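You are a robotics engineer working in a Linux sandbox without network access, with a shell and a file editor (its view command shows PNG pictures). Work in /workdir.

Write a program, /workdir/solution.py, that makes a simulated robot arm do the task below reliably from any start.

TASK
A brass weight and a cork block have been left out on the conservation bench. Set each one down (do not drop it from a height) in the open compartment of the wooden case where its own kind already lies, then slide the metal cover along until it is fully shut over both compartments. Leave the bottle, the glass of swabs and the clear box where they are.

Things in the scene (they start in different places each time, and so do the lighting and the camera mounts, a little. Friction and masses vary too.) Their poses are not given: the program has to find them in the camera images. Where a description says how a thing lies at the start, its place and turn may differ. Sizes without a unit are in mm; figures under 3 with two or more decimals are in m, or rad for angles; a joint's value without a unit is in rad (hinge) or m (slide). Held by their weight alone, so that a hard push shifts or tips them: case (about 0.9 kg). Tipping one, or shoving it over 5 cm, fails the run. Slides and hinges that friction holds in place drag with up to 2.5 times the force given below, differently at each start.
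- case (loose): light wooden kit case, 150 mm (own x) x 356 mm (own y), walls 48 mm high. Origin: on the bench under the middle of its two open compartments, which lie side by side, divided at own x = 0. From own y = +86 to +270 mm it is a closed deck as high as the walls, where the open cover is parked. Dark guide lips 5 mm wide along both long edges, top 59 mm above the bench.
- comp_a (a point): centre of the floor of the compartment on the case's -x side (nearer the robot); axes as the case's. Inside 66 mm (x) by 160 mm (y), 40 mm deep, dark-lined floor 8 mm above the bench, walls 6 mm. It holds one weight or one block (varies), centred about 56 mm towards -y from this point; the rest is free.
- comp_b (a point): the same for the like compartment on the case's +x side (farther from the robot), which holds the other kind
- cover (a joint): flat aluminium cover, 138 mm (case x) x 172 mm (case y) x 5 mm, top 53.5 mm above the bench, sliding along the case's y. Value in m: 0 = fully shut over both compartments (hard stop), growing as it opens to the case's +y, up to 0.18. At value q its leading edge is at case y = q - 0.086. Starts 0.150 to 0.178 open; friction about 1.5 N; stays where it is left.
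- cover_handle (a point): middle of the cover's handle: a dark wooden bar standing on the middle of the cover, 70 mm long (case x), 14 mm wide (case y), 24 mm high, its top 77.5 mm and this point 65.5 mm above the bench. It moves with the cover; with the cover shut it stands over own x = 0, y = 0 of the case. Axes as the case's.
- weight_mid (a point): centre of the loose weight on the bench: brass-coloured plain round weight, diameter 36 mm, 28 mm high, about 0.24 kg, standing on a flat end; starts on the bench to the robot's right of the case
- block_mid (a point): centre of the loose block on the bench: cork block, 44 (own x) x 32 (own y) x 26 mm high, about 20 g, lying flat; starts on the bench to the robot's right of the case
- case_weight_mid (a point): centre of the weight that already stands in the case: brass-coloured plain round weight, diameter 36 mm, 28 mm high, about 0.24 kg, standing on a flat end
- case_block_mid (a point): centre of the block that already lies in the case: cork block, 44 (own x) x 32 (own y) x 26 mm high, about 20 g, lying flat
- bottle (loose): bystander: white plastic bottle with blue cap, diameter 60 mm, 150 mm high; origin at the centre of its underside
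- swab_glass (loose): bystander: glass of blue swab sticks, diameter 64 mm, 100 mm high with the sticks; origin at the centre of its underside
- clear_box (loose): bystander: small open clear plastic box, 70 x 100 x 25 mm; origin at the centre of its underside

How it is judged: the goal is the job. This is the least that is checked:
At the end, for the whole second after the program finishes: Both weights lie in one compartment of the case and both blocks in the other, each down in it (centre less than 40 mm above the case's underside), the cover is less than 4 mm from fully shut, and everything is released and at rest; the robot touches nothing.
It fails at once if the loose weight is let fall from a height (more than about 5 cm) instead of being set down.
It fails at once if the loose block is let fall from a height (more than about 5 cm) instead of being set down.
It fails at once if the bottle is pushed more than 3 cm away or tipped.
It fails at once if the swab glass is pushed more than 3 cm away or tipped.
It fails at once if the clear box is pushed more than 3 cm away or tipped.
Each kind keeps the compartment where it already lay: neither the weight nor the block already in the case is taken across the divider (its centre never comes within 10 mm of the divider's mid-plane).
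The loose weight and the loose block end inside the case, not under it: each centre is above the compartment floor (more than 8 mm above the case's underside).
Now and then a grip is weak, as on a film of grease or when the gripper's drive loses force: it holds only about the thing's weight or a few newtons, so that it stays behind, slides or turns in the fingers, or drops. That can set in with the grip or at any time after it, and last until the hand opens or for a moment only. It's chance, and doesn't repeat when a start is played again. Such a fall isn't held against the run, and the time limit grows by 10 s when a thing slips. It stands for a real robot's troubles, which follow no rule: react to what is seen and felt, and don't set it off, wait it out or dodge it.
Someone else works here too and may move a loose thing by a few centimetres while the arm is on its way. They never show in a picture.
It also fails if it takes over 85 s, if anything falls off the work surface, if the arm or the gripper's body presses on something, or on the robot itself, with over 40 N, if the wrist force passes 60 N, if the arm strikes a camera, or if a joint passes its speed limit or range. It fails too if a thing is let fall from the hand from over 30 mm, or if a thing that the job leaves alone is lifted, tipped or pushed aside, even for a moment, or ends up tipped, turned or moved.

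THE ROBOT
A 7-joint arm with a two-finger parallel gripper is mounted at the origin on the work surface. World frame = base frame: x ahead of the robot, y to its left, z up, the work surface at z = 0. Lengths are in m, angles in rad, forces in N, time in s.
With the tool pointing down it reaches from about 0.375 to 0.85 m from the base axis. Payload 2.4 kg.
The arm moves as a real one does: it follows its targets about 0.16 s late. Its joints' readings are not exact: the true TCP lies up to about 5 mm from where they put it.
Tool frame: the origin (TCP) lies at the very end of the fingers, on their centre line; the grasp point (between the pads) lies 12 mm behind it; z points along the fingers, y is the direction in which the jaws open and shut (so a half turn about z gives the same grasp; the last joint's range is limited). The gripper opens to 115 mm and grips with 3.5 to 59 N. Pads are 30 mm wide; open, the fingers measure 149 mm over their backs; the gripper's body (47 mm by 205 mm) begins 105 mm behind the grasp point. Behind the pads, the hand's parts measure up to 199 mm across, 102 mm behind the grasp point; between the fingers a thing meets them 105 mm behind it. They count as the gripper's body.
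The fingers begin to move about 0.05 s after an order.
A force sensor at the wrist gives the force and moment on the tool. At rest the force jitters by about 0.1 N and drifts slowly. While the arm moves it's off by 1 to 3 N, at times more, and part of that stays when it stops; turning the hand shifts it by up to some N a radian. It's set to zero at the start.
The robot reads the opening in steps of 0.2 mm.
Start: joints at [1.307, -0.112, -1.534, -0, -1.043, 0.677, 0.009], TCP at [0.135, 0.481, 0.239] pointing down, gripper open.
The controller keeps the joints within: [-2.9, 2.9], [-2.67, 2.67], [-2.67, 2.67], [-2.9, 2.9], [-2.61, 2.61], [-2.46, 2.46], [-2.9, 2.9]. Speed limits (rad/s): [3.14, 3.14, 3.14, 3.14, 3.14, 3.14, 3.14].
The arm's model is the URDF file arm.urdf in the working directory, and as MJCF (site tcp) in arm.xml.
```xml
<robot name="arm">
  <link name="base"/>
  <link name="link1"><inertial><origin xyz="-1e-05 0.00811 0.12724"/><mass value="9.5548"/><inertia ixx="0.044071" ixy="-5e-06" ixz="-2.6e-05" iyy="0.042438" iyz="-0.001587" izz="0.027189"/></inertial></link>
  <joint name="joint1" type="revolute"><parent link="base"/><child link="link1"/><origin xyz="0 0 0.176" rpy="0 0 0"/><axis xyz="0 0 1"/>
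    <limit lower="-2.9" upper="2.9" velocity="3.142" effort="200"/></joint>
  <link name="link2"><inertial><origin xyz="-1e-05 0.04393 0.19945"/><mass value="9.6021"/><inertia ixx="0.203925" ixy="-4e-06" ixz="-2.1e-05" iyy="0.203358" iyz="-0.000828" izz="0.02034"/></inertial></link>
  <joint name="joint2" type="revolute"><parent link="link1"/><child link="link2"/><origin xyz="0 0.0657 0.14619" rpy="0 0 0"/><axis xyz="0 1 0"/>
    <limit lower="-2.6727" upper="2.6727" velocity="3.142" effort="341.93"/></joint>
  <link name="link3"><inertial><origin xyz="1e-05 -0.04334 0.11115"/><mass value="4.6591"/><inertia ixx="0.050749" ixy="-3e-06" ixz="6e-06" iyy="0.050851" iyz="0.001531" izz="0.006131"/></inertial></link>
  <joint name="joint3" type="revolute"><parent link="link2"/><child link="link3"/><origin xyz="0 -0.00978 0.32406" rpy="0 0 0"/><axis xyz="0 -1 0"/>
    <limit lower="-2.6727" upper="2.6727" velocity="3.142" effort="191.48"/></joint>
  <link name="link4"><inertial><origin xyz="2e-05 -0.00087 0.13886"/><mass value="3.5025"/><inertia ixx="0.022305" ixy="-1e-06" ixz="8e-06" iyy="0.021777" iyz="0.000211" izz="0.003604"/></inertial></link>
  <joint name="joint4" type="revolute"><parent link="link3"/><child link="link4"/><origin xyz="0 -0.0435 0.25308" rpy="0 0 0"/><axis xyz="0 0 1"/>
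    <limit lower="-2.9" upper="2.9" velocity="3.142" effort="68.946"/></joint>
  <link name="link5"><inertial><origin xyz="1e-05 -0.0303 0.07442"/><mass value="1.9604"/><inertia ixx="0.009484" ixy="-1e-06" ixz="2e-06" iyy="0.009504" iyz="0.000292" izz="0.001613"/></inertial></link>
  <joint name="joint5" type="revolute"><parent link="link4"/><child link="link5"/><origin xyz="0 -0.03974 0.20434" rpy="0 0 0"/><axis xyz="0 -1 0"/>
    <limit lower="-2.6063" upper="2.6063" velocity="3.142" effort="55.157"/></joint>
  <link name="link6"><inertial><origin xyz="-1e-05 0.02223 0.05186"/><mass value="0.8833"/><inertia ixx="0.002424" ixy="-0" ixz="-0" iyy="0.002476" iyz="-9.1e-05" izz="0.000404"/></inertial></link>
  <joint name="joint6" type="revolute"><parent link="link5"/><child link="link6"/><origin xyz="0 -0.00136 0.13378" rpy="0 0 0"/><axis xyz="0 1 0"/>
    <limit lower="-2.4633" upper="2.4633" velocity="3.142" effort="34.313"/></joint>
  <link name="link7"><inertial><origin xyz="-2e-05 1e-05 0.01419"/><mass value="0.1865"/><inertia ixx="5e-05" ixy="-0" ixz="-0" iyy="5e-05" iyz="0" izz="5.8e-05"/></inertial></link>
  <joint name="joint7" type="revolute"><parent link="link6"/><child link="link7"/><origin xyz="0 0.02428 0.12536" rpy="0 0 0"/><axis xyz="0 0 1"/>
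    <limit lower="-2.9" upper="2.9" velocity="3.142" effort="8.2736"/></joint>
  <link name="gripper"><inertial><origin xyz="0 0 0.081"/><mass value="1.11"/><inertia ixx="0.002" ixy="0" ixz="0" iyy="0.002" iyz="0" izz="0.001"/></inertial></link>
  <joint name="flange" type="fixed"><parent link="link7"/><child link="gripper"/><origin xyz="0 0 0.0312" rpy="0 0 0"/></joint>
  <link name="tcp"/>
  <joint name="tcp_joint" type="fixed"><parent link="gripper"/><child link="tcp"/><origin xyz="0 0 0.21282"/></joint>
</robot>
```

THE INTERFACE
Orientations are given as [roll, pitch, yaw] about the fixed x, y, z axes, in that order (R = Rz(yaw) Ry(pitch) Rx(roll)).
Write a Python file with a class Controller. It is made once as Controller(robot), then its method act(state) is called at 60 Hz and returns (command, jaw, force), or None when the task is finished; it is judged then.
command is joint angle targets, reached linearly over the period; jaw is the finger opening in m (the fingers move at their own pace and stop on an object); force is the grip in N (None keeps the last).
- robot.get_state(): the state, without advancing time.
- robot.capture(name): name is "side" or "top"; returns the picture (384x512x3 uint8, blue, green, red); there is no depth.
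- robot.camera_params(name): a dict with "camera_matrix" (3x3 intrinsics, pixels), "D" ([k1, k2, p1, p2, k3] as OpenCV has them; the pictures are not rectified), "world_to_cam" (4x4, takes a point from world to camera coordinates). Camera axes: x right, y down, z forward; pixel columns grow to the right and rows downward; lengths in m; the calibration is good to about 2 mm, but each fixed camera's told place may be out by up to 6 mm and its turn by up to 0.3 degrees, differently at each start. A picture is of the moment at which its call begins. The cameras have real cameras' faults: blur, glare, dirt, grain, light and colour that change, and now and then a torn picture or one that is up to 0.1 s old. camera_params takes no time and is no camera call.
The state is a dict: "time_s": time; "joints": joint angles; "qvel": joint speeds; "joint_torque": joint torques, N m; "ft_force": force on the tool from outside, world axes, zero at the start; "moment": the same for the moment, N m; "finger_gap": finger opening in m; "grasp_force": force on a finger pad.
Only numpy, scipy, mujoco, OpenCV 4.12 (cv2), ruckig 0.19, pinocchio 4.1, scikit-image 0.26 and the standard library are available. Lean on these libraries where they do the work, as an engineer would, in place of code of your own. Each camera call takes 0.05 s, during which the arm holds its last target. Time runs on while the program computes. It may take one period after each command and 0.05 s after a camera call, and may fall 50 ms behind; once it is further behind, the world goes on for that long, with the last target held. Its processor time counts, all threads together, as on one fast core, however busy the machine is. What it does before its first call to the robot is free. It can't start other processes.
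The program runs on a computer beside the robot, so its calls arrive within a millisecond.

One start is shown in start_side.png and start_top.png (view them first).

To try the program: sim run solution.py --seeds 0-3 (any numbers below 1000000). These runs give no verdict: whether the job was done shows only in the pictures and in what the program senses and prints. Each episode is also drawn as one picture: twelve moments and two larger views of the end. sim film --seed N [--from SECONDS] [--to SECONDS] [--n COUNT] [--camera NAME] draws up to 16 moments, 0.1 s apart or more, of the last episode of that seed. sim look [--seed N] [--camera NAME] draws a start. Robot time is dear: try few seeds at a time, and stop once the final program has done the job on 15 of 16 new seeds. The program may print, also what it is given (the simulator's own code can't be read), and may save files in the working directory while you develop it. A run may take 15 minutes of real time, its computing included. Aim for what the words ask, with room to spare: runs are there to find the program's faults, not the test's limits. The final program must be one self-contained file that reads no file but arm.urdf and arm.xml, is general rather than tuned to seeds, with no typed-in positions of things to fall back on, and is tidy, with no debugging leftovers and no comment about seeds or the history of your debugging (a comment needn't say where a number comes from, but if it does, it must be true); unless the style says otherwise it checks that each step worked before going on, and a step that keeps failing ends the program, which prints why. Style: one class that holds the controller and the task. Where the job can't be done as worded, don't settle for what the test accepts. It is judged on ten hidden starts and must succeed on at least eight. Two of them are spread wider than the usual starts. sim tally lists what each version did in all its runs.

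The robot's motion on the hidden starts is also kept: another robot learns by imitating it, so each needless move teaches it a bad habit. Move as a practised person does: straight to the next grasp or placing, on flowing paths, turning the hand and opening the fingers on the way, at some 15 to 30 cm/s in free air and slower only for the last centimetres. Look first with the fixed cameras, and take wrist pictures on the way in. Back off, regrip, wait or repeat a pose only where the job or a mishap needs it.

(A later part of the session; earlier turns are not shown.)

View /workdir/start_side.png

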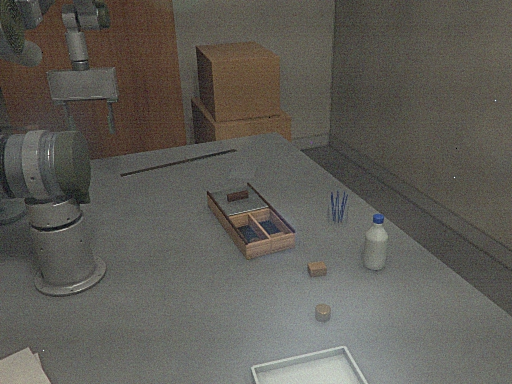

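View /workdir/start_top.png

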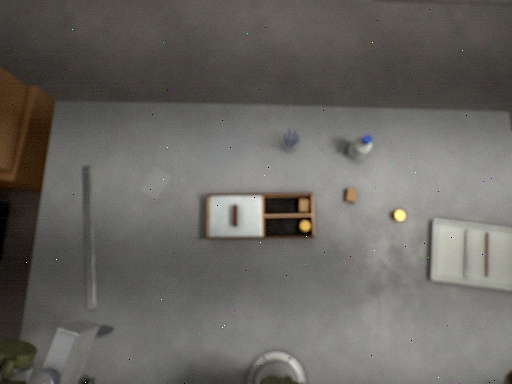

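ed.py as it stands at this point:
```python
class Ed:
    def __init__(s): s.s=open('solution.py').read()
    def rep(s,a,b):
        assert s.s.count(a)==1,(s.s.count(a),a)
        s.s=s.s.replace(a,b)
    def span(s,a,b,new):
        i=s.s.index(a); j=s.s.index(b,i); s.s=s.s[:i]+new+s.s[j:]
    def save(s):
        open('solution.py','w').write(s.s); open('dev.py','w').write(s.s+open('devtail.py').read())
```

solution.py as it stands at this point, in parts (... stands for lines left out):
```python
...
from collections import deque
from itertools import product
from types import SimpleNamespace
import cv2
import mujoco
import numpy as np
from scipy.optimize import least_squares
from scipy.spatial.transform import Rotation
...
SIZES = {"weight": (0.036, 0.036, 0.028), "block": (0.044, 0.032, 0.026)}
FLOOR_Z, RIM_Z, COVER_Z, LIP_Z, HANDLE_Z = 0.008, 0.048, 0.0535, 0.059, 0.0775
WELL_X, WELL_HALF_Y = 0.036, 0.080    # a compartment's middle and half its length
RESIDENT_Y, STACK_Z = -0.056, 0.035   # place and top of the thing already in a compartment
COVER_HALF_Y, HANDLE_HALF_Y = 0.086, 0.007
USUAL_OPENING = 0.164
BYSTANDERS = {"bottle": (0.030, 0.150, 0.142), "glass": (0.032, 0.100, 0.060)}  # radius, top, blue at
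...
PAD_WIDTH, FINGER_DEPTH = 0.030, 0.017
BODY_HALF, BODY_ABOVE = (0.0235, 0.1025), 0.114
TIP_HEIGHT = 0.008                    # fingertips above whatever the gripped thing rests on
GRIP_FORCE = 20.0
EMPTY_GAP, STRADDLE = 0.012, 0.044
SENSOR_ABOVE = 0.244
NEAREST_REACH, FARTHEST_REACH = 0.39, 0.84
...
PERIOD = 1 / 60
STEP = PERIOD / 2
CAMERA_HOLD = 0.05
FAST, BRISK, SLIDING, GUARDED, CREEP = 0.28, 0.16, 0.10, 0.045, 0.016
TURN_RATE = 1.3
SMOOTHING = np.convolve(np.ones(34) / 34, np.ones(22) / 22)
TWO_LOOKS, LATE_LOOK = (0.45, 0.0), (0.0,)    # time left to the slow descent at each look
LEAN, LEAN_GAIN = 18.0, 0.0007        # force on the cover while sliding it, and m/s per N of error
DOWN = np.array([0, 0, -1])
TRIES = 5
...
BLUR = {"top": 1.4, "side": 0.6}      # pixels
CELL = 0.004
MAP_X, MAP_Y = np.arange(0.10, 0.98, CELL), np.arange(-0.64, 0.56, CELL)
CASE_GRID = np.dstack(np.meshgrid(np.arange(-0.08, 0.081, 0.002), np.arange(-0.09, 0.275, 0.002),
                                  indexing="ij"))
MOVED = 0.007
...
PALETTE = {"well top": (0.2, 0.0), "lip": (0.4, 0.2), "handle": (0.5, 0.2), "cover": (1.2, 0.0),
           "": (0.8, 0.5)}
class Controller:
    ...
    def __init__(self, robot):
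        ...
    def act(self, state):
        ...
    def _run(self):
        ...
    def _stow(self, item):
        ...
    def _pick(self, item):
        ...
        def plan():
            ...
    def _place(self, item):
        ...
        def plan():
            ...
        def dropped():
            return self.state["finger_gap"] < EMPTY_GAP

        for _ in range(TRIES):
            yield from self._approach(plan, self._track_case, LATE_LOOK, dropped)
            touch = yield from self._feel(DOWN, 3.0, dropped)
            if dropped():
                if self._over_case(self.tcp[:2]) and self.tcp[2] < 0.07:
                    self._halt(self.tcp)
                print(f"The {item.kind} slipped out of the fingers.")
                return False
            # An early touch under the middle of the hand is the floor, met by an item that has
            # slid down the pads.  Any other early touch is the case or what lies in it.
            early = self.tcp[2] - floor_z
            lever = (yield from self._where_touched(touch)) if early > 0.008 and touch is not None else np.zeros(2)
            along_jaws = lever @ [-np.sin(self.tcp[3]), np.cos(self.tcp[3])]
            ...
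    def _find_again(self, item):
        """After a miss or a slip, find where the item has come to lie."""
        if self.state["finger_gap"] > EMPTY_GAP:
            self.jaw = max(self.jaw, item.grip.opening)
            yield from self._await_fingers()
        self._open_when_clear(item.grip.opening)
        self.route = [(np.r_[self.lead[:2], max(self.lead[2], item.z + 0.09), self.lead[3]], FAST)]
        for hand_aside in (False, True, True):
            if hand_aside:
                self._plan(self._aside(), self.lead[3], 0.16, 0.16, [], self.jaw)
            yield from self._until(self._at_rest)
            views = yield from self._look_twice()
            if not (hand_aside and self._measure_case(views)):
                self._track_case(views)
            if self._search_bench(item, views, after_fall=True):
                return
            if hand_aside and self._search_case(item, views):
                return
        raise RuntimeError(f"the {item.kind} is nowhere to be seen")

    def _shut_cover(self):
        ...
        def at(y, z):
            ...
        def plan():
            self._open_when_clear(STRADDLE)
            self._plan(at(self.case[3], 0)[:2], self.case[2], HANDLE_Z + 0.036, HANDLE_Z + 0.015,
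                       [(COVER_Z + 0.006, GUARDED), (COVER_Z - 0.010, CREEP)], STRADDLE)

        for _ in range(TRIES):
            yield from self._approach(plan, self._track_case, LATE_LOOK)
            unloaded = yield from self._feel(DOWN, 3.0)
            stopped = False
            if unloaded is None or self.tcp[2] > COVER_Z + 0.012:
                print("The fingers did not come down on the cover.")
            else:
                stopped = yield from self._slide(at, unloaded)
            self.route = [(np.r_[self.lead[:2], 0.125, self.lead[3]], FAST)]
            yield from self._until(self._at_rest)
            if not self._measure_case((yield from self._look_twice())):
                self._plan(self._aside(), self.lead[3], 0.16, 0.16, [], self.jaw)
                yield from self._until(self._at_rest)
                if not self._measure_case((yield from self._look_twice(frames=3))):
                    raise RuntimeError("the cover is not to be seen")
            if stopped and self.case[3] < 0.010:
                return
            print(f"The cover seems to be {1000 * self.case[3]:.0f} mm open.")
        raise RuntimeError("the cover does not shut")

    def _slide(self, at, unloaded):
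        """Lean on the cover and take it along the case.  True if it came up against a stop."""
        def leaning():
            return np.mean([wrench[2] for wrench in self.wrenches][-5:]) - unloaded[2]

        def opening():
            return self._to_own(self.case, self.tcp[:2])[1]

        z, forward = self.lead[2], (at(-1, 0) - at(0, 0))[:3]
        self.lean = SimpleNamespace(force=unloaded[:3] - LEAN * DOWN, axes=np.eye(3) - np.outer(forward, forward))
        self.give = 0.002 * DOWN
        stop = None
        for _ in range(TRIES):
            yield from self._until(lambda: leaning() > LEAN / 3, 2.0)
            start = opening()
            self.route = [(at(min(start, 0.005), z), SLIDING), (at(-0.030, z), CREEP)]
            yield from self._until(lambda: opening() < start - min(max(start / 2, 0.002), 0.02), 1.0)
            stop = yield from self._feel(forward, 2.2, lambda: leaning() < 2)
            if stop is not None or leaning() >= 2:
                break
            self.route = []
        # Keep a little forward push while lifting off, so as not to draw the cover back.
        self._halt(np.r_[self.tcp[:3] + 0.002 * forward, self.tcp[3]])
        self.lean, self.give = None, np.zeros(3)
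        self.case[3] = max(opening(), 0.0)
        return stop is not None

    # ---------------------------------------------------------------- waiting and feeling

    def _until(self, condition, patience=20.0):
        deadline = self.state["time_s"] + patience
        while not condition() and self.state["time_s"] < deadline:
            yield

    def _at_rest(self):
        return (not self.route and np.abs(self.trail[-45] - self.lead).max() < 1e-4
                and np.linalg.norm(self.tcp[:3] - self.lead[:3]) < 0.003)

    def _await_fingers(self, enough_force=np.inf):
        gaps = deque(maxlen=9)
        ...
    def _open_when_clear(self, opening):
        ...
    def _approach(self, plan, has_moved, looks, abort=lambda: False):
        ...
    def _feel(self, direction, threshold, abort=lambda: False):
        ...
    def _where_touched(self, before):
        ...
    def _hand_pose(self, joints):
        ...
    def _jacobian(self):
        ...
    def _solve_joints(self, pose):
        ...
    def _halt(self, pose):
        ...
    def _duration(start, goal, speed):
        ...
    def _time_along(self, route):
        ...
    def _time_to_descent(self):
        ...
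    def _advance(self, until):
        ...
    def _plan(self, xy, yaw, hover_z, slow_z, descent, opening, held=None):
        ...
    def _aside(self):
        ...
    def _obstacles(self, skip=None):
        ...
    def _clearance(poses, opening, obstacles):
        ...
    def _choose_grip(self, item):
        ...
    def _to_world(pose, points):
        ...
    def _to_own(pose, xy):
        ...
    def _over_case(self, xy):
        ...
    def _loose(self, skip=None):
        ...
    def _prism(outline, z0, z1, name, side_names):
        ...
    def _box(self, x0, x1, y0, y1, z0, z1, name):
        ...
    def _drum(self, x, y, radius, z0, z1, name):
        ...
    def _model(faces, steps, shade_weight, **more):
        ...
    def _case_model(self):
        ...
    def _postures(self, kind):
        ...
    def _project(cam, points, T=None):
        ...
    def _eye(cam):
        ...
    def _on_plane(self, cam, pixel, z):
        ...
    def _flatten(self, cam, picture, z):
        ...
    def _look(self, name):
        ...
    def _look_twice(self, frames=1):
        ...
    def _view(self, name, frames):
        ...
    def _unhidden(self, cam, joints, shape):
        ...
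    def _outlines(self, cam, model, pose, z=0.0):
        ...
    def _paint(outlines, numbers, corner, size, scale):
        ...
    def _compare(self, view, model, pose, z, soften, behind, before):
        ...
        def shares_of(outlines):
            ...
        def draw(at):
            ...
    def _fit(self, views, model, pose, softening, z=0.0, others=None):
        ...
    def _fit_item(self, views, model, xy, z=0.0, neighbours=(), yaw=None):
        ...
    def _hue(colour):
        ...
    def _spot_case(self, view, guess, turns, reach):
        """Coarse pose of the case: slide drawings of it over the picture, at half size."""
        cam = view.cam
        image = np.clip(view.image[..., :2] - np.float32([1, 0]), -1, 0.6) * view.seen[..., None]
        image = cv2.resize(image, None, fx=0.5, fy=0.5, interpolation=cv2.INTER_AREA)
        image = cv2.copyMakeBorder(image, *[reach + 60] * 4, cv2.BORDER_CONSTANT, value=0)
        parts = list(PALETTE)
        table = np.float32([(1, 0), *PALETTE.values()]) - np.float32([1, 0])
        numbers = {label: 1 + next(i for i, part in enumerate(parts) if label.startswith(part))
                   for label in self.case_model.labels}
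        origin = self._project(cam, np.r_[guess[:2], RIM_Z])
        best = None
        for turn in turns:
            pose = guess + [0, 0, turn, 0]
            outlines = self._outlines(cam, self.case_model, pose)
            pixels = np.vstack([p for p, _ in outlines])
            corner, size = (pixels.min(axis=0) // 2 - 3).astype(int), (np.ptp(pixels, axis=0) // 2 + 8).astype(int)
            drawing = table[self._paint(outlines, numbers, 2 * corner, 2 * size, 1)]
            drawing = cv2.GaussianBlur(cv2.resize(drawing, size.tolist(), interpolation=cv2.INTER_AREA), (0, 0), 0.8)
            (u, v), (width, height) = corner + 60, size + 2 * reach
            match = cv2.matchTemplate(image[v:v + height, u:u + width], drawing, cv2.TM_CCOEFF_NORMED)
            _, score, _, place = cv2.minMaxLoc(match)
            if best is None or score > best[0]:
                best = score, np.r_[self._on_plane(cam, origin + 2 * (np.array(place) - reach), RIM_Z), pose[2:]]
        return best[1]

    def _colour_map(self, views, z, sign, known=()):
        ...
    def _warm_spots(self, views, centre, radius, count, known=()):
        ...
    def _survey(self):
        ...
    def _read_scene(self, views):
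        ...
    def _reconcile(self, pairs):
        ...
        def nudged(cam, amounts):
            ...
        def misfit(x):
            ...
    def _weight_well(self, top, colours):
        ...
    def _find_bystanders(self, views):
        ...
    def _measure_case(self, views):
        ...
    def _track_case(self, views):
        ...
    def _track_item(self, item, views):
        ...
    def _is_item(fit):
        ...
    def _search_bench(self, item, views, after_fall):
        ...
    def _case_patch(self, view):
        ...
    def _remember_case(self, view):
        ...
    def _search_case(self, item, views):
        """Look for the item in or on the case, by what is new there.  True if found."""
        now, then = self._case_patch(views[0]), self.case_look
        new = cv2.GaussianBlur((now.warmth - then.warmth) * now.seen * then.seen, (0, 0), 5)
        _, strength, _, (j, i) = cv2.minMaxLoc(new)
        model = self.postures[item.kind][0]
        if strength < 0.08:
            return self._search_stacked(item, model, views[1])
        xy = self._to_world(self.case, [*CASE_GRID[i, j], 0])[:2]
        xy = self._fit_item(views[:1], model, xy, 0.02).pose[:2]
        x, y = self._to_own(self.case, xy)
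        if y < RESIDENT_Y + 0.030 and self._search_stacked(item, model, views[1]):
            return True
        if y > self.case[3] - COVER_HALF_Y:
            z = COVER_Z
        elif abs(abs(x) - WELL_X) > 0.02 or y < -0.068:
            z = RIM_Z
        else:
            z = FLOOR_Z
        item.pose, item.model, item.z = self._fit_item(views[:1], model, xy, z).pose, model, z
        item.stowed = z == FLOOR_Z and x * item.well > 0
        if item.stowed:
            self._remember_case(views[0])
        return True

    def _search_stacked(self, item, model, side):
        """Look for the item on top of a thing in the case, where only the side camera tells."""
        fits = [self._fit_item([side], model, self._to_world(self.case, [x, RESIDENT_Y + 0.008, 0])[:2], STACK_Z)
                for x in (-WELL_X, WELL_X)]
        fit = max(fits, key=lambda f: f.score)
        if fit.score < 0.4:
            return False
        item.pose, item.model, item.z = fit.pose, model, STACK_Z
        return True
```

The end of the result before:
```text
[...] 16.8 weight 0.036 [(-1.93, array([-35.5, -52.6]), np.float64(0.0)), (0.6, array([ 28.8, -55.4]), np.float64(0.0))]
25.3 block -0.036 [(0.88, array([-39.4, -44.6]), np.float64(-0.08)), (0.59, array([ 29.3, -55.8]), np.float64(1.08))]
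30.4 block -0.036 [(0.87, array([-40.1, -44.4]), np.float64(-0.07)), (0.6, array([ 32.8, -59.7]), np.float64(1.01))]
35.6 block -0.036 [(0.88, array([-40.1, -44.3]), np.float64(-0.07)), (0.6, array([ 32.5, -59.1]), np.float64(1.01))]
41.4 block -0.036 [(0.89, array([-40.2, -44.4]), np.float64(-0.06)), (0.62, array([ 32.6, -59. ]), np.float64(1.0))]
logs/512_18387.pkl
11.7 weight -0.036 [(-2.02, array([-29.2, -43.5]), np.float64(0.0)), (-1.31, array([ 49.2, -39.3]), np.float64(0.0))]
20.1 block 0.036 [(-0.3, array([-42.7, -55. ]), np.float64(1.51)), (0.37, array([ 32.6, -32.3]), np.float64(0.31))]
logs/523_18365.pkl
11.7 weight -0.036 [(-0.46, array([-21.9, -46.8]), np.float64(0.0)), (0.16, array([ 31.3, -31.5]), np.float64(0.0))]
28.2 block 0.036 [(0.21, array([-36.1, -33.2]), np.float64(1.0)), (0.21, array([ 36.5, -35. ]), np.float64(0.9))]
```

```bash
cd /workdir; python3 - <<'E'
from ed import Ed
e=Ed()
e.rep("return self._search_stacked(item, model, views[1])","return self._search_stacked(item, model, views[1], 0.45)")
e.rep("and self._search_stacked(item, model, views[1]):","and self._search_stacked(item, model, views[1], 0.7):")
e.rep("item, model, side):","item, model, side, least_score):")
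e.rep("if fit.score < 0.4:\n            return False\n        item","if fit.score < least_score:\n            return False\n        item")
e.span("    def _slide(self","    # ---------------------------------------------------------------- waiting",'''    def _slide(self, at, unloaded):
        """Lean on the cover and take it along the case.  True if it came up against a stop."""
        z, forward = self.lead[2], (at(-1, 0) - at(0, 0))[:3]

        def load():
            return (np.array(self.wrenches)[-5:].mean(axis=0) - unloaded)[:3]

        def opening():
            return self._to_own(self.case, self.tcp[:2])[1]

        def hard_up():
            return opening() < 0.02 and -load() @ forward > 5.8

        self.lean = SimpleNamespace(force=unloaded[:3] - LEAN * DOWN,
                                    axes=np.eye(3) - np.outer(forward, forward))
        self.give = 0.002 * DOWN
        stopped = False
        for _ in range(TRIES):
            yield from self._until(lambda: load()[2] > LEAN / 3, 2.0)
            start = opening()
            self.route = [(at(min(start, 0.005), z), SLIDING), (at(-0.022, z), CREEP)]
            # The force rises as the cover gets going; only a later rise is a stop.
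            yield from self._until(lambda: hard_up() or opening() < start - 0.02, 2.0)
            touch = yield from self._feel(forward, 2.2, lambda: hard_up() or load()[2] < 2)
            stopped = touch is not None or hard_up()
            if stopped or load()[2] >= 2:
                break
            self.route = []
        # Keep a little forward push while lifting off, so as not to draw the cover back.
        self._halt(np.r_[self.tcp[:3] + 0.002 * forward, self.tcp[3]])
        self.lean, self.give = None, np.zeros(3)
        self.case[3] = max(opening(), 0.0)
        return stopped

''')
e.rep("if stopped and self.case[3] < 0.010:","if self.case[3] < (0.010 if stopped else 0.002):")
e.rep("patience=20.0","patience=8.0")
e.rep("""            lever = (yield from self._where_touched(touch)) if early > 0.008 and touch is not None else np.zeros(2)
""","""            lever = np.zeros(2)
            if touch is not None and early > 0.008:
                lever = yield from self._where_touched(touch)
""")
e.rep("""            corner, size = (pixels.min(axis=0) // 2 - 3).astype(int), (np.ptp(pixels, axis=0) // 2 + 8).astype(int)
""","""            corner = (pixels.min(axis=0) // 2 - 3).astype(int)
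            size = (np.ptp(pixels, axis=0) // 2 + 8).astype(int)
""")
e.s=e.s.replace("_look_twice","_look_with_both")
e.save()
E
awk 'length>118{print FILENAME": "FNR": "length}' solution.py
(cat solution.py devtail.py; echo "DROP={'weight':(1,-.052,.039),'block':(1,-.050,.038)}"; cat injC.py; cat <<'E'
    def _shut_cover(s):
        yield from super()._shut_cover()
        print('INJ shut again'); s.case[3]=0.004
        yield from super()._shut_cover()
E
) > ib.py
sim run ib.py --seeds 10-10 | cut -c1-190; sed -n 1,420p solution.py
```

```text
seed 10: ran (58.1 s, 1.22 s of it while the program computed)
  peaks (forces smoothed over 0.04 s; joint_speed as a share of its limit): {'wrist_N': 18.44, 'joint_speed': 0.37}
  printed:
    0.32 None [566.1  -7.   -8.9 161.4] [array([ 490., -316.,    0.]), array([ 586.4, -276.7,    6.3])] [array([ 736., -144.]), array([764.,  52.])]
    5.21 feel 3.5 tcp [ 489.6 -316.1   10.2] own [ -27.6 -317.3] gap 66.1 False
    5.56 INJ drop weight 0.036 -0.052 0.039
    11.56 cover seen True [565.  -18.3  -9.4 158.5]
    11.56 found weight own [ 34.8 -45.1] yaw 0 z 0.035 (0.036, 0.036, 0.028) stowed False
    14.43 feel 3.5 tcp [591.8 -68.3  50.1] own [ 34.7 -44.9] gap 66.1 [ 0.6  0.6 -0.5]
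    17.16 feel 3.0 tcp [603.5  -7.1  21.9] own [36.2 17.4] gap 35.3 [ 0.6  0.3 -2.4]
    19.86 feel 3.5 tcp [ 586.4 -276.8    9.9] own [  63.2 -251.5] gap 62.0 False
    20.21 INJ drop block -0.036 -0.05 0.038
    31.94 cover seen True [565.4 -19.   -7.9 161.9]
    31.94 found block own [36.8 14.9] yaw -53 z 0.008 (0.044, 0.032, 0.026) stowed False
    34.70 feel 3.5 tcp [604.8  -9.8  60.7] own [37.8 14.5] gap 62.0 [ 1.  -0.1 -0.5]
    34.70 A finger met something above the block.
    38.10 cover seen True [565.9 -19.   -7.8 162. ]
    38.10 found block own [36.5 14.6] yaw -53 z 0.008 (0.044, 0.032, 0.026) stowed False
    40.86 feel 3.5 tcp [604.6 -10.1  60.6] own [37.1 14. ] gap 62.0 [ 1.   0.1 -0. ]
    40.86 A finger met something above the block.
    44.27 cover seen True [566.  -19.1  -7.7 161.9]
    44.27 found block own [36.7 14.8] yaw -52 z 0.008 (0.044, 0.032, 0.026) stowed False
    47.03 feel 3.5 tcp [604.9  -9.7  60.6] own [37.3 14.5] gap 62.0 [ 1.3 -0.2 -0.3]
    47.03 A finger met something above the block.
    50.47 cover seen True [566.4 -19.   -7.6 161.9]
    50.47 found block own [36.8 14.7] yaw -49 z 0.008 (0.044, 0.032, 0.026) stowed False
    53.24 feel 3.5 tcp [605.4  -9.6  60.7] own [37.4 14.5] gap 62.0 [ 1.   0.1 -0.4]
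    53.24 A finger met something above the block.
    56.66 cover seen True [566.5 -19.   -7.6 161.9]
    56.66 found block own [36.9 14.5] yaw -53 z 0.008 (0.044, 0.032, 0.026) stowed False
    56.66 Giving up: the block could not be put in the case in 5 tries
    /workdir/logs/566_18637.pkl
seed 10 drawn, picture: /workdir/pics/film_43_10.png
1 run
"""Put the loose weight and block with their own kind in the case, then slide the cover shut.

Things are found by fitting drawn models of them to the two fixed cameras' pictures.  The hand
follows smoothed routes, looks again on the way in, and feels its way over the last centimetres.
A pose on the bench is (x, y, yaw), the case's has the cover's opening as a fourth value, and a
pose of the hand is (x, y, z, yaw) with the jaws opening along the turned y axis.
"""
from collections import deque
from itertools import product
from types import SimpleNamespace

import cv2
import mujoco
import numpy as np
from scipy.optimize import least_squares
from scipy.spatial.transform import Rotation

# Sizes of the things, in their own frames
SIZES = {"weight": (0.036, 0.036, 0.028), "block": (0.044, 0.032, 0.026)}
FLOOR_Z, RIM_Z, COVER_Z, LIP_Z, HANDLE_Z = 0.008, 0.048, 0.0535, 0.059, 0.0775
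WELL_X, WELL_HALF_Y = 0.036, 0.080    # a compartment's middle and half its length
RESIDENT_Y, STACK_Z = -0.056, 0.035   # place and top of the thing already in a compartment
COVER_HALF_Y, HANDLE_HALF_Y = 0.086, 0.007
USUAL_OPENING = 0.164
BYSTANDERS = {"bottle": (0.030, 0.150, 0.142), "glass": (0.032, 0.100, 0.060)}  # radius, top, blue at

# The hand
PAD_WIDTH, FINGER_DEPTH = 0.030, 0.017
BODY_HALF, BODY_ABOVE = (0.0235, 0.1025), 0.114
TIP_HEIGHT = 0.008                    # fingertips above whatever the gripped thing rests on
GRIP_FORCE = 20.0
EMPTY_GAP, STRADDLE = 0.012, 0.044
SENSOR_ABOVE = 0.244
NEAREST_REACH, FARTHEST_REACH = 0.39, 0.84

# Motion
PERIOD = 1 / 60
STEP = PERIOD / 2
CAMERA_HOLD = 0.05
FAST, BRISK, SLIDING, GUARDED, CREEP = 0.28, 0.16, 0.10, 0.045, 0.016
TURN_RATE = 1.3
SMOOTHING = np.convolve(np.ones(34) / 34, np.ones(22) / 22)
TWO_LOOKS, LATE_LOOK = (0.45, 0.0), (0.0,)    # time left to the slow descent at each look
LEAN, LEAN_GAIN = 18.0, 0.0007        # force on the cover while sliding it, and m/s per N of error
DOWN = np.array([0, 0, -1])
TRIES = 5

# Pictures
BLUR = {"top": 1.4, "side": 0.6}      # pixels
CELL = 0.004
MAP_X, MAP_Y = np.arange(0.10, 0.98, CELL), np.arange(-0.64, 0.56, CELL)
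CASE_GRID = np.dstack(np.meshgrid(np.arange(-0.08, 0.081, 0.002), np.arange(-0.09, 0.275, 0.002),
                                  indexing="ij"))
MOVED = 0.007
# Rough brightness and warmth of the case's parts, the bench being (1, 0)
PALETTE = {"well top": (0.2, 0.0), "lip": (0.4, 0.2), "handle": (0.5, 0.2), "cover": (1.2, 0.0),
           "": (0.8, 0.5)}


class Controller:
    """Controller and task.  The task is a generator that is resumed once per period."""

    def __init__(self, robot):
        cv2.setNumThreads(1)
        self.arm = mujoco.MjModel.from_xml_path("arm.xml")
        self.kin = mujoco.MjData(self.arm)
        self.case_model = self._case_model()
        self.postures = {kind: self._postures(kind) for kind in SIZES}
        self.robot = robot
        self.cams = {}
        for name in BLUR:
            told = robot.camera_params(name)
            self.cams[name] = SimpleNamespace(
                name=name, K=np.array(told["camera_matrix"]), D=np.array(told["D"]),
                T=np.array(told["world_to_cam"]), maps={})

        self.case = None              # pose
        self.case_look = None         # how the case looked from above before the item was lifted
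        self.items = {}
        self.bystanders = {}

        self.state = robot.get_state()
        self.joints = np.array(self.state["joints"])
        self.tcp = self._hand_pose(self.joints)
        self.jaw = self.state["finger_gap"]
        self.next_jaw = None          # (opening, height above which it may be taken)
        self.lean = None              # force to be kept on the hand, and along which axes
        self.give = np.zeros(3)       # shift of the target that keeps that force
        self.clock = self.state["time_s"]
        self.wrenches, self.speeds = deque(maxlen=14), deque(maxlen=14)
        self._halt(self.tcp)
        self.task = self._run()

    def act(self, state):
        self.state = state
        self.tcp = self._hand_pose(state["joints"])
        self.speeds.append(np.linalg.norm(self._jacobian()[:3] @ state["qvel"]))
        self.wrenches.append(np.r_[state["ft_force"], state["moment"]])
        try:
            lead_time = next(self.task) or 0.0
        except StopIteration:
            return None
        except RuntimeError as reason:
            print(f"Giving up: {reason}")
            return None
        if self.next_jaw and self.tcp[2] > self.next_jaw[1]:
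            self.jaw, self.next_jaw = self.next_jaw[0], None
        self._advance(self.state["time_s"] + PERIOD + lead_time)
        if self.lean:
            excess = self.lean.axes @ (state["ft_force"] - self.lean.force)
            self.give = np.clip(self.give + LEAN_GAIN * PERIOD * excess, -0.012, 0.012)
        self._solve_joints(SMOOTHING @ self.trail + [*self.give, 0])
        return self.joints.copy(), self.jaw, GRIP_FORCE

    # ---------------------------------------------------------------- task

    def _run(self):
        yield from self._survey()
        # The weight goes first: being round, it can be gripped past a close neighbour.
        for kind in ("weight", "block"):
            yield from self._stow(self.items[kind])
        yield from self._shut_cover()
        print("Done: weight and block are in the case and the cover is shut.")

    def _stow(self, item):
        for _ in range(TRIES):
            if (yield from self._pick(item)) and (yield from self._place(item)):
                return
            yield from self._find_again(item)
            if item.stowed:
                return
        raise RuntimeError(f"the {item.kind} could not be put in the case in {TRIES} tries")

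    def _pick(self, item):
        """Go to the item and close on it.  True if it is held."""
        def plan():
            item.grip = self._choose_grip(item)
            self._open_when_clear(item.grip.opening)
            slow_z = 0.016 + max(item.z + item.model.size[2], LIP_Z if item.z or item.grip.room < 0.010 else 0)
            self._plan(item.pose[:2], item.grip.yaw, slow_z + 0.028, slow_z,
                       [(item.z + TIP_HEIGHT, GUARDED)], item.grip.opening)

        yield from self._approach(plan, lambda views: self._track_item(item, views), TWO_LOOKS)
        touch = yield from self._feel(DOWN, 3.5)
        if touch is not None:
            self.route = [(self.lead + [0, 0, 0.002, 0], BRISK)]
            if self.tcp[2] > item.z + item.model.size[2] - 0.007:
                print(f"A finger met something above the {item.kind}.")
                return False

        self.jaw = 0.0
        view = yield from self._look("top")
        self._track_case([view])
        if not item.z:
            self._remember_case(view)
        yield from self._await_fingers(GRIP_FORCE / 2)
        item.grip.width, item.grip.height = self.state["finger_gap"], self.tcp[2] - item.z
        if np.abs(np.subtract(SIZES[item.kind], item.grip.width)).min() > 0.0025:
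            print(f"The fingers did not close on the {item.kind}.")
            return False
        return True

    def _place(self, item):
        """Carry the held item to its compartment and set it down.  True if it is there."""
        floor_z = FLOOR_Z + item.grip.height
        shift = np.zeros(2)

        def plan():
            free_from = RESIDENT_Y + SIZES[item.kind][1] / 2
            free_to = min(WELL_HALF_Y, self.case[3] - COVER_HALF_Y)
            spot = self._to_world(self.case, [item.well, (free_from + free_to) / 2, 0])[:2] + shift
            self._plan(spot, self.case[2], 0.100, 0.074,
                       [(floor_z + 0.006, GUARDED), (floor_z - 0.005, CREEP)], item.grip.width, item)

        def dropped():
            return self.state["finger_gap"] < EMPTY_GAP

        for _ in range(TRIES):
            yield from self._approach(plan, self._track_case, LATE_LOOK, dropped)
            touch = yield from self._feel(DOWN, 3.0, dropped)
            if dropped():
                if self._over_case(self.tcp[:2]) and self.tcp[2] < 0.07:
                    self._halt(self.tcp)
                print(f"The {item.kind} slipped out of the fingers.")
                return False
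            # An early touch under the middle of the hand is the floor, met by an item that has
            # slid down the pads.  Any other early touch is the case or what lies in it.
            early = self.tcp[2] - floor_z
            lever = np.zeros(2)
            if touch is not None and early > 0.008:
                lever = yield from self._where_touched(touch)
            along_jaws = lever @ [-np.sin(self.tcp[3]), np.cos(self.tcp[3])]
            if early < 0.024 and abs(along_jaws) < item.grip.width / 2:
                self.jaw = self.state["finger_gap"] + 0.009
                yield from self._until(lambda: self.state["finger_gap"] > self.jaw - 0.004, 1.0)
                item.stowed = True
                spot = self._to_own(self.case, self.tcp[:2])
                self.case_look.seen[np.linalg.norm(CASE_GRID - spot, axis=2) < 0.028] = 0
                return True
            print(f"The {item.kind} did not go in freely; moving over.")
            shift -= 0.008 * lever / (np.linalg.norm(lever) + 1e-6)
        raise RuntimeError(f"the {item.kind} does not go down into its compartment")

    def _find_again(self, item):
        """After a miss or a slip, find where the item has come to lie."""
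        if self.state["finger_gap"] > EMPTY_GAP:
            self.jaw = max(self.jaw, item.grip.opening)
            yield from self._await_fingers()
        self._open_when_clear(item.grip.opening)
        self.route = [(np.r_[self.lead[:2], max(self.lead[2], item.z + 0.09), self.lead[3]], FAST)]
        for hand_aside in (False, True, True):
            if hand_aside:
                self._plan(self._aside(), self.lead[3], 0.16, 0.16, [], self.jaw)
            yield from self._until(self._at_rest)
            views = yield from self._look_with_both()
            if not (hand_aside and self._measure_case(views)):
                self._track_case(views)
            if self._search_bench(item, views, after_fall=True):
                return
            if hand_aside and self._search_case(item, views):
                return
        raise RuntimeError(f"the {item.kind} is nowhere to be seen")

    def _shut_cover(self):
        """Slide the cover to its hard stop with the fingertips, one on each side of the handle.

        The cover can drag harder than the case holds on the bench, so the hand leans on it.
        """
        def at(y, z):
            return np.r_[self._to_world(self.case, [0, y, z]), self.case[2]]

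        def plan():
            self._open_when_clear(STRADDLE)
            self._plan(at(self.case[3], 0)[:2], self.case[2], HANDLE_Z + 0.036, HANDLE_Z + 0.015,
                       [(COVER_Z + 0.006, GUARDED), (COVER_Z - 0.010, CREEP)], STRADDLE)

        for _ in range(TRIES):
            yield from self._approach(plan, self._track_case, LATE_LOOK)
            unloaded = yield from self._feel(DOWN, 3.0)
            stopped = False
            if unloaded is None or self.tcp[2] > COVER_Z + 0.012:
                print("The fingers did not come down on the cover.")
            else:
                stopped = yield from self._slide(at, unloaded)
            self.route = [(np.r_[self.lead[:2], 0.125, self.lead[3]], FAST)]
            yield from self._until(self._at_rest)
            if not self._measure_case((yield from self._look_with_both())):
                self._plan(self._aside(), self.lead[3], 0.16, 0.16, [], self.jaw)
                yield from self._until(self._at_rest)
                if not self._measure_case((yield from self._look_with_both(frames=3))):
                    raise RuntimeError("the cover is not to be seen")
            if self.case[3] < (0.010 if stopped else 0.002):
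                return
            print(f"The cover seems to be {1000 * self.case[3]:.0f} mm open.")
        raise RuntimeError("the cover does not shut")

    def _slide(self, at, unloaded):
        """Lean on the cover and take it along the case.  True if it came up against a stop."""
        z, forward = self.lead[2], (at(-1, 0) - at(0, 0))[:3]

        def load():
            return (np.array(self.wrenches)[-5:].mean(axis=0) - unloaded)[:3]

        def opening():
            return self._to_own(self.case, self.tcp[:2])[1]

        def hard_up():
            return opening() < 0.02 and -load() @ forward > 5.8

        self.lean = SimpleNamespace(force=unloaded[:3] - LEAN * DOWN,
                                    axes=np.eye(3) - np.outer(forward, forward))
        self.give = 0.002 * DOWN
        stopped = False
        for _ in range(TRIES):
            yield from self._until(lambda: load()[2] > LEAN / 3, 2.0)
            start = opening()
            self.route = [(at(min(start, 0.005), z), SLIDING), (at(-0.022, z), CREEP)]
            # The force rises as the cover gets going; only a later rise is a stop.
            yield from self._until(lambda: hard_up() or opening() < start - 0.02, 2.0)
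            touch = yield from self._feel(forward, 2.2, lambda: hard_up() or load()[2] < 2)
            stopped = touch is not None or hard_up()
            if stopped or load()[2] >= 2:
                break
            self.route = []
        # Keep a little forward push while lifting off, so as not to draw the cover back.
        self._halt(np.r_[self.tcp[:3] + 0.002 * forward, self.tcp[3]])
        self.lean, self.give = None, np.zeros(3)
        self.case[3] = max(opening(), 0.0)
        return stopped

    # ---------------------------------------------------------------- waiting and feeling

    def _until(self, condition, patience=8.0):
        deadline = self.state["time_s"] + patience
        while not condition() and self.state["time_s"] < deadline:
            yield

    def _at_rest(self):
        return (not self.route and np.abs(self.trail[-45] - self.lead).max() < 1e-4
                and np.linalg.norm(self.tcp[:3] - self.lead[:3]) < 0.003)

    def _await_fingers(self, enough_force=np.inf):
        gaps = deque(maxlen=9)
        while ((len(gaps) < gaps.maxlen or np.ptp(gaps) > 0.0007)
               and self.state["grasp_force"] < enough_force):
            gaps.append(self.state["finger_gap"])
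            yield

    def _open_when_clear(self, opening):
        """Take this opening as soon as the fingers are out from between the walls."""
        self.next_jaw = (opening, LIP_Z if self._over_case(self.tcp[:2]) else 0.035)

    def _approach(self, plan, has_moved, looks, abort=lambda: False):
        """Fly to where the slow descent begins, looking on the way and steering after changes."""
        plan()
        for _ in range(TRIES):
            for time_left in looks:
                if time_left and self._time_to_descent() < time_left:
                    continue
                yield from self._until(lambda: abort() or self._time_to_descent() <= time_left)
                if abort():
                    return
                moved = has_moved([(yield from self._look("side"))])
                if moved:
                    plan()
            if not moved:
                return
        raise RuntimeError("the goal does not stay in one place")

    def _feel(self, direction, threshold, abort=lambda: False):
        """Follow the route until it ends or the hand is pushed back against the direction.

        On a touch the hand stops, and the wrench from just before the touch is returned.
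        Just after a quick move the sensor is shaken, and it takes a harder push.
        """
        deadline = self.state["time_s"] + self._time_along(self.route) + 1.5
        while not (abort() or self._at_rest() or self.state["time_s"] > deadline):
            before = np.array(self.wrenches)[:8].mean(axis=0)
            shaken = self.lean is None and max(self.speeds) > 1.6 * GUARDED
            if (before - self.wrenches[-1])[:3] @ direction > threshold + 6.0 * shaken:
                self._halt(self.tcp)
                return before
            yield
        return None

    def _where_touched(self, before):
        """Where, seen from the TCP, the upward push of a touch that has just begun acts."""
        for _ in range(6):
            yield
        rise = max((wrench - before for wrench in self.wrenches), key=lambda wrench: wrench[2])
        moment = rise[3:] - np.cross([0, 0, -SENSOR_ABOVE], rise[:3])
        return np.array([-moment[1], moment[0]]) / max(rise[2], 1.0)

    # ---------------------------------------------------------------- motion

    def _hand_pose(self, joints):
        self.kin.qpos[:] = joints
        mujoco.mj_kinematics(self.arm, self.kin)
        axes = self.kin.site_xmat[0].reshape(3, 3)
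        return np.r_[self.kin.site_xpos[0], np.arctan2(-axes[0, 1], axes[1, 1])]

    def _jacobian(self):
        """Of the TCP, at the joints last given to _hand_pose."""
        jacobian = np.zeros((6, 7))
        mujoco.mj_comPos(self.arm, self.kin)
        mujoco.mj_jacSite(self.arm, self.kin, jacobian[:3], jacobian[3:], 0)
        return jacobian

    def _solve_joints(self, pose):
        """Newton steps to a downward pose of the hand; the spare sixth joint stays as it is."""
        c, s = np.cos(pose[3]), np.sin(pose[3])
        wanted = np.array([[-c, -s, 0], [-s, c, 0], [0, 0, -1]])
        used = [0, 1, 2, 3, 4, 6]
        for _ in range(2):
            place = self._hand_pose(self.joints)[:3]
            turn = 0.5 * np.cross(self.kin.site_xmat[0].reshape(3, 3).T, wanted.T).sum(axis=0)
            J = self._jacobian()[:, used]
            step = np.linalg.solve(J.T @ J + 1e-5 * np.eye(6), J.T @ np.r_[pose[:3] - place, turn])
            self.joints[used] += np.clip(step, -0.04, 0.04)
        self.joints = np.clip(self.joints, *(0.99 * self.arm.jnt_range.T))

    def _halt(self, pose):
        self.route = []               # (pose, speed) still to be reached by the lead point
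        self.lead = np.array(pose)
        self.trail = np.tile(pose, (len(SMOOTHING), 1))

    @staticmethod
    def _duration(start, goal, speed):
        return max(np.linalg.norm(goal[:3] - start[:3]) / speed, abs(goal[3] - start[3]) / TURN_RATE)

    def _time_along(self, route):
        starts = [self.lead] + [goal for goal, _ in route]
        return sum(self._duration(start, *leg) for start, leg in zip(starts, route))

    def _time_to_descent(self):
        return self._time_along([leg for leg in self.route if leg[1] > GUARDED])

    def _advance(self, until):
        """Run the lead point along the route; the hand follows its smoothed trail."""
        for _ in range(min(round((until - self.clock) / STEP), 8)):
            left = STEP
            while self.route and left > 0:
                goal, speed = self.route[0]
                need = self._duration(self.lead, goal, speed)
                if need <= left:
                    self.lead = self.route.pop(0)[0]
                else:
                    self.lead = self.lead + (goal - self.lead) * left / need
                left -= need
            self.trail = np.vstack([self.trail[1:], self.lead])
        self.clock = until

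    def _plan(self, xy, yaw, hover_z, slow_z, descent, opening, held=None):
        """Route: up, along the shortest arc that keeps clear, and down over the goal."""
        if np.hypot(*xy) > FARTHEST_REACH:
            raise RuntimeError("the goal is out of reach")
        start, end = self.lead, np.r_[xy, hover_z, yaw]
        span = np.linalg.norm(end[:2] - start[:2])
        sideways = np.array([start[1] - end[1], end[0] - start[0]]) / max(span, 1e-6)
        s = np.linspace(0, 1, 17)[:, None]
```

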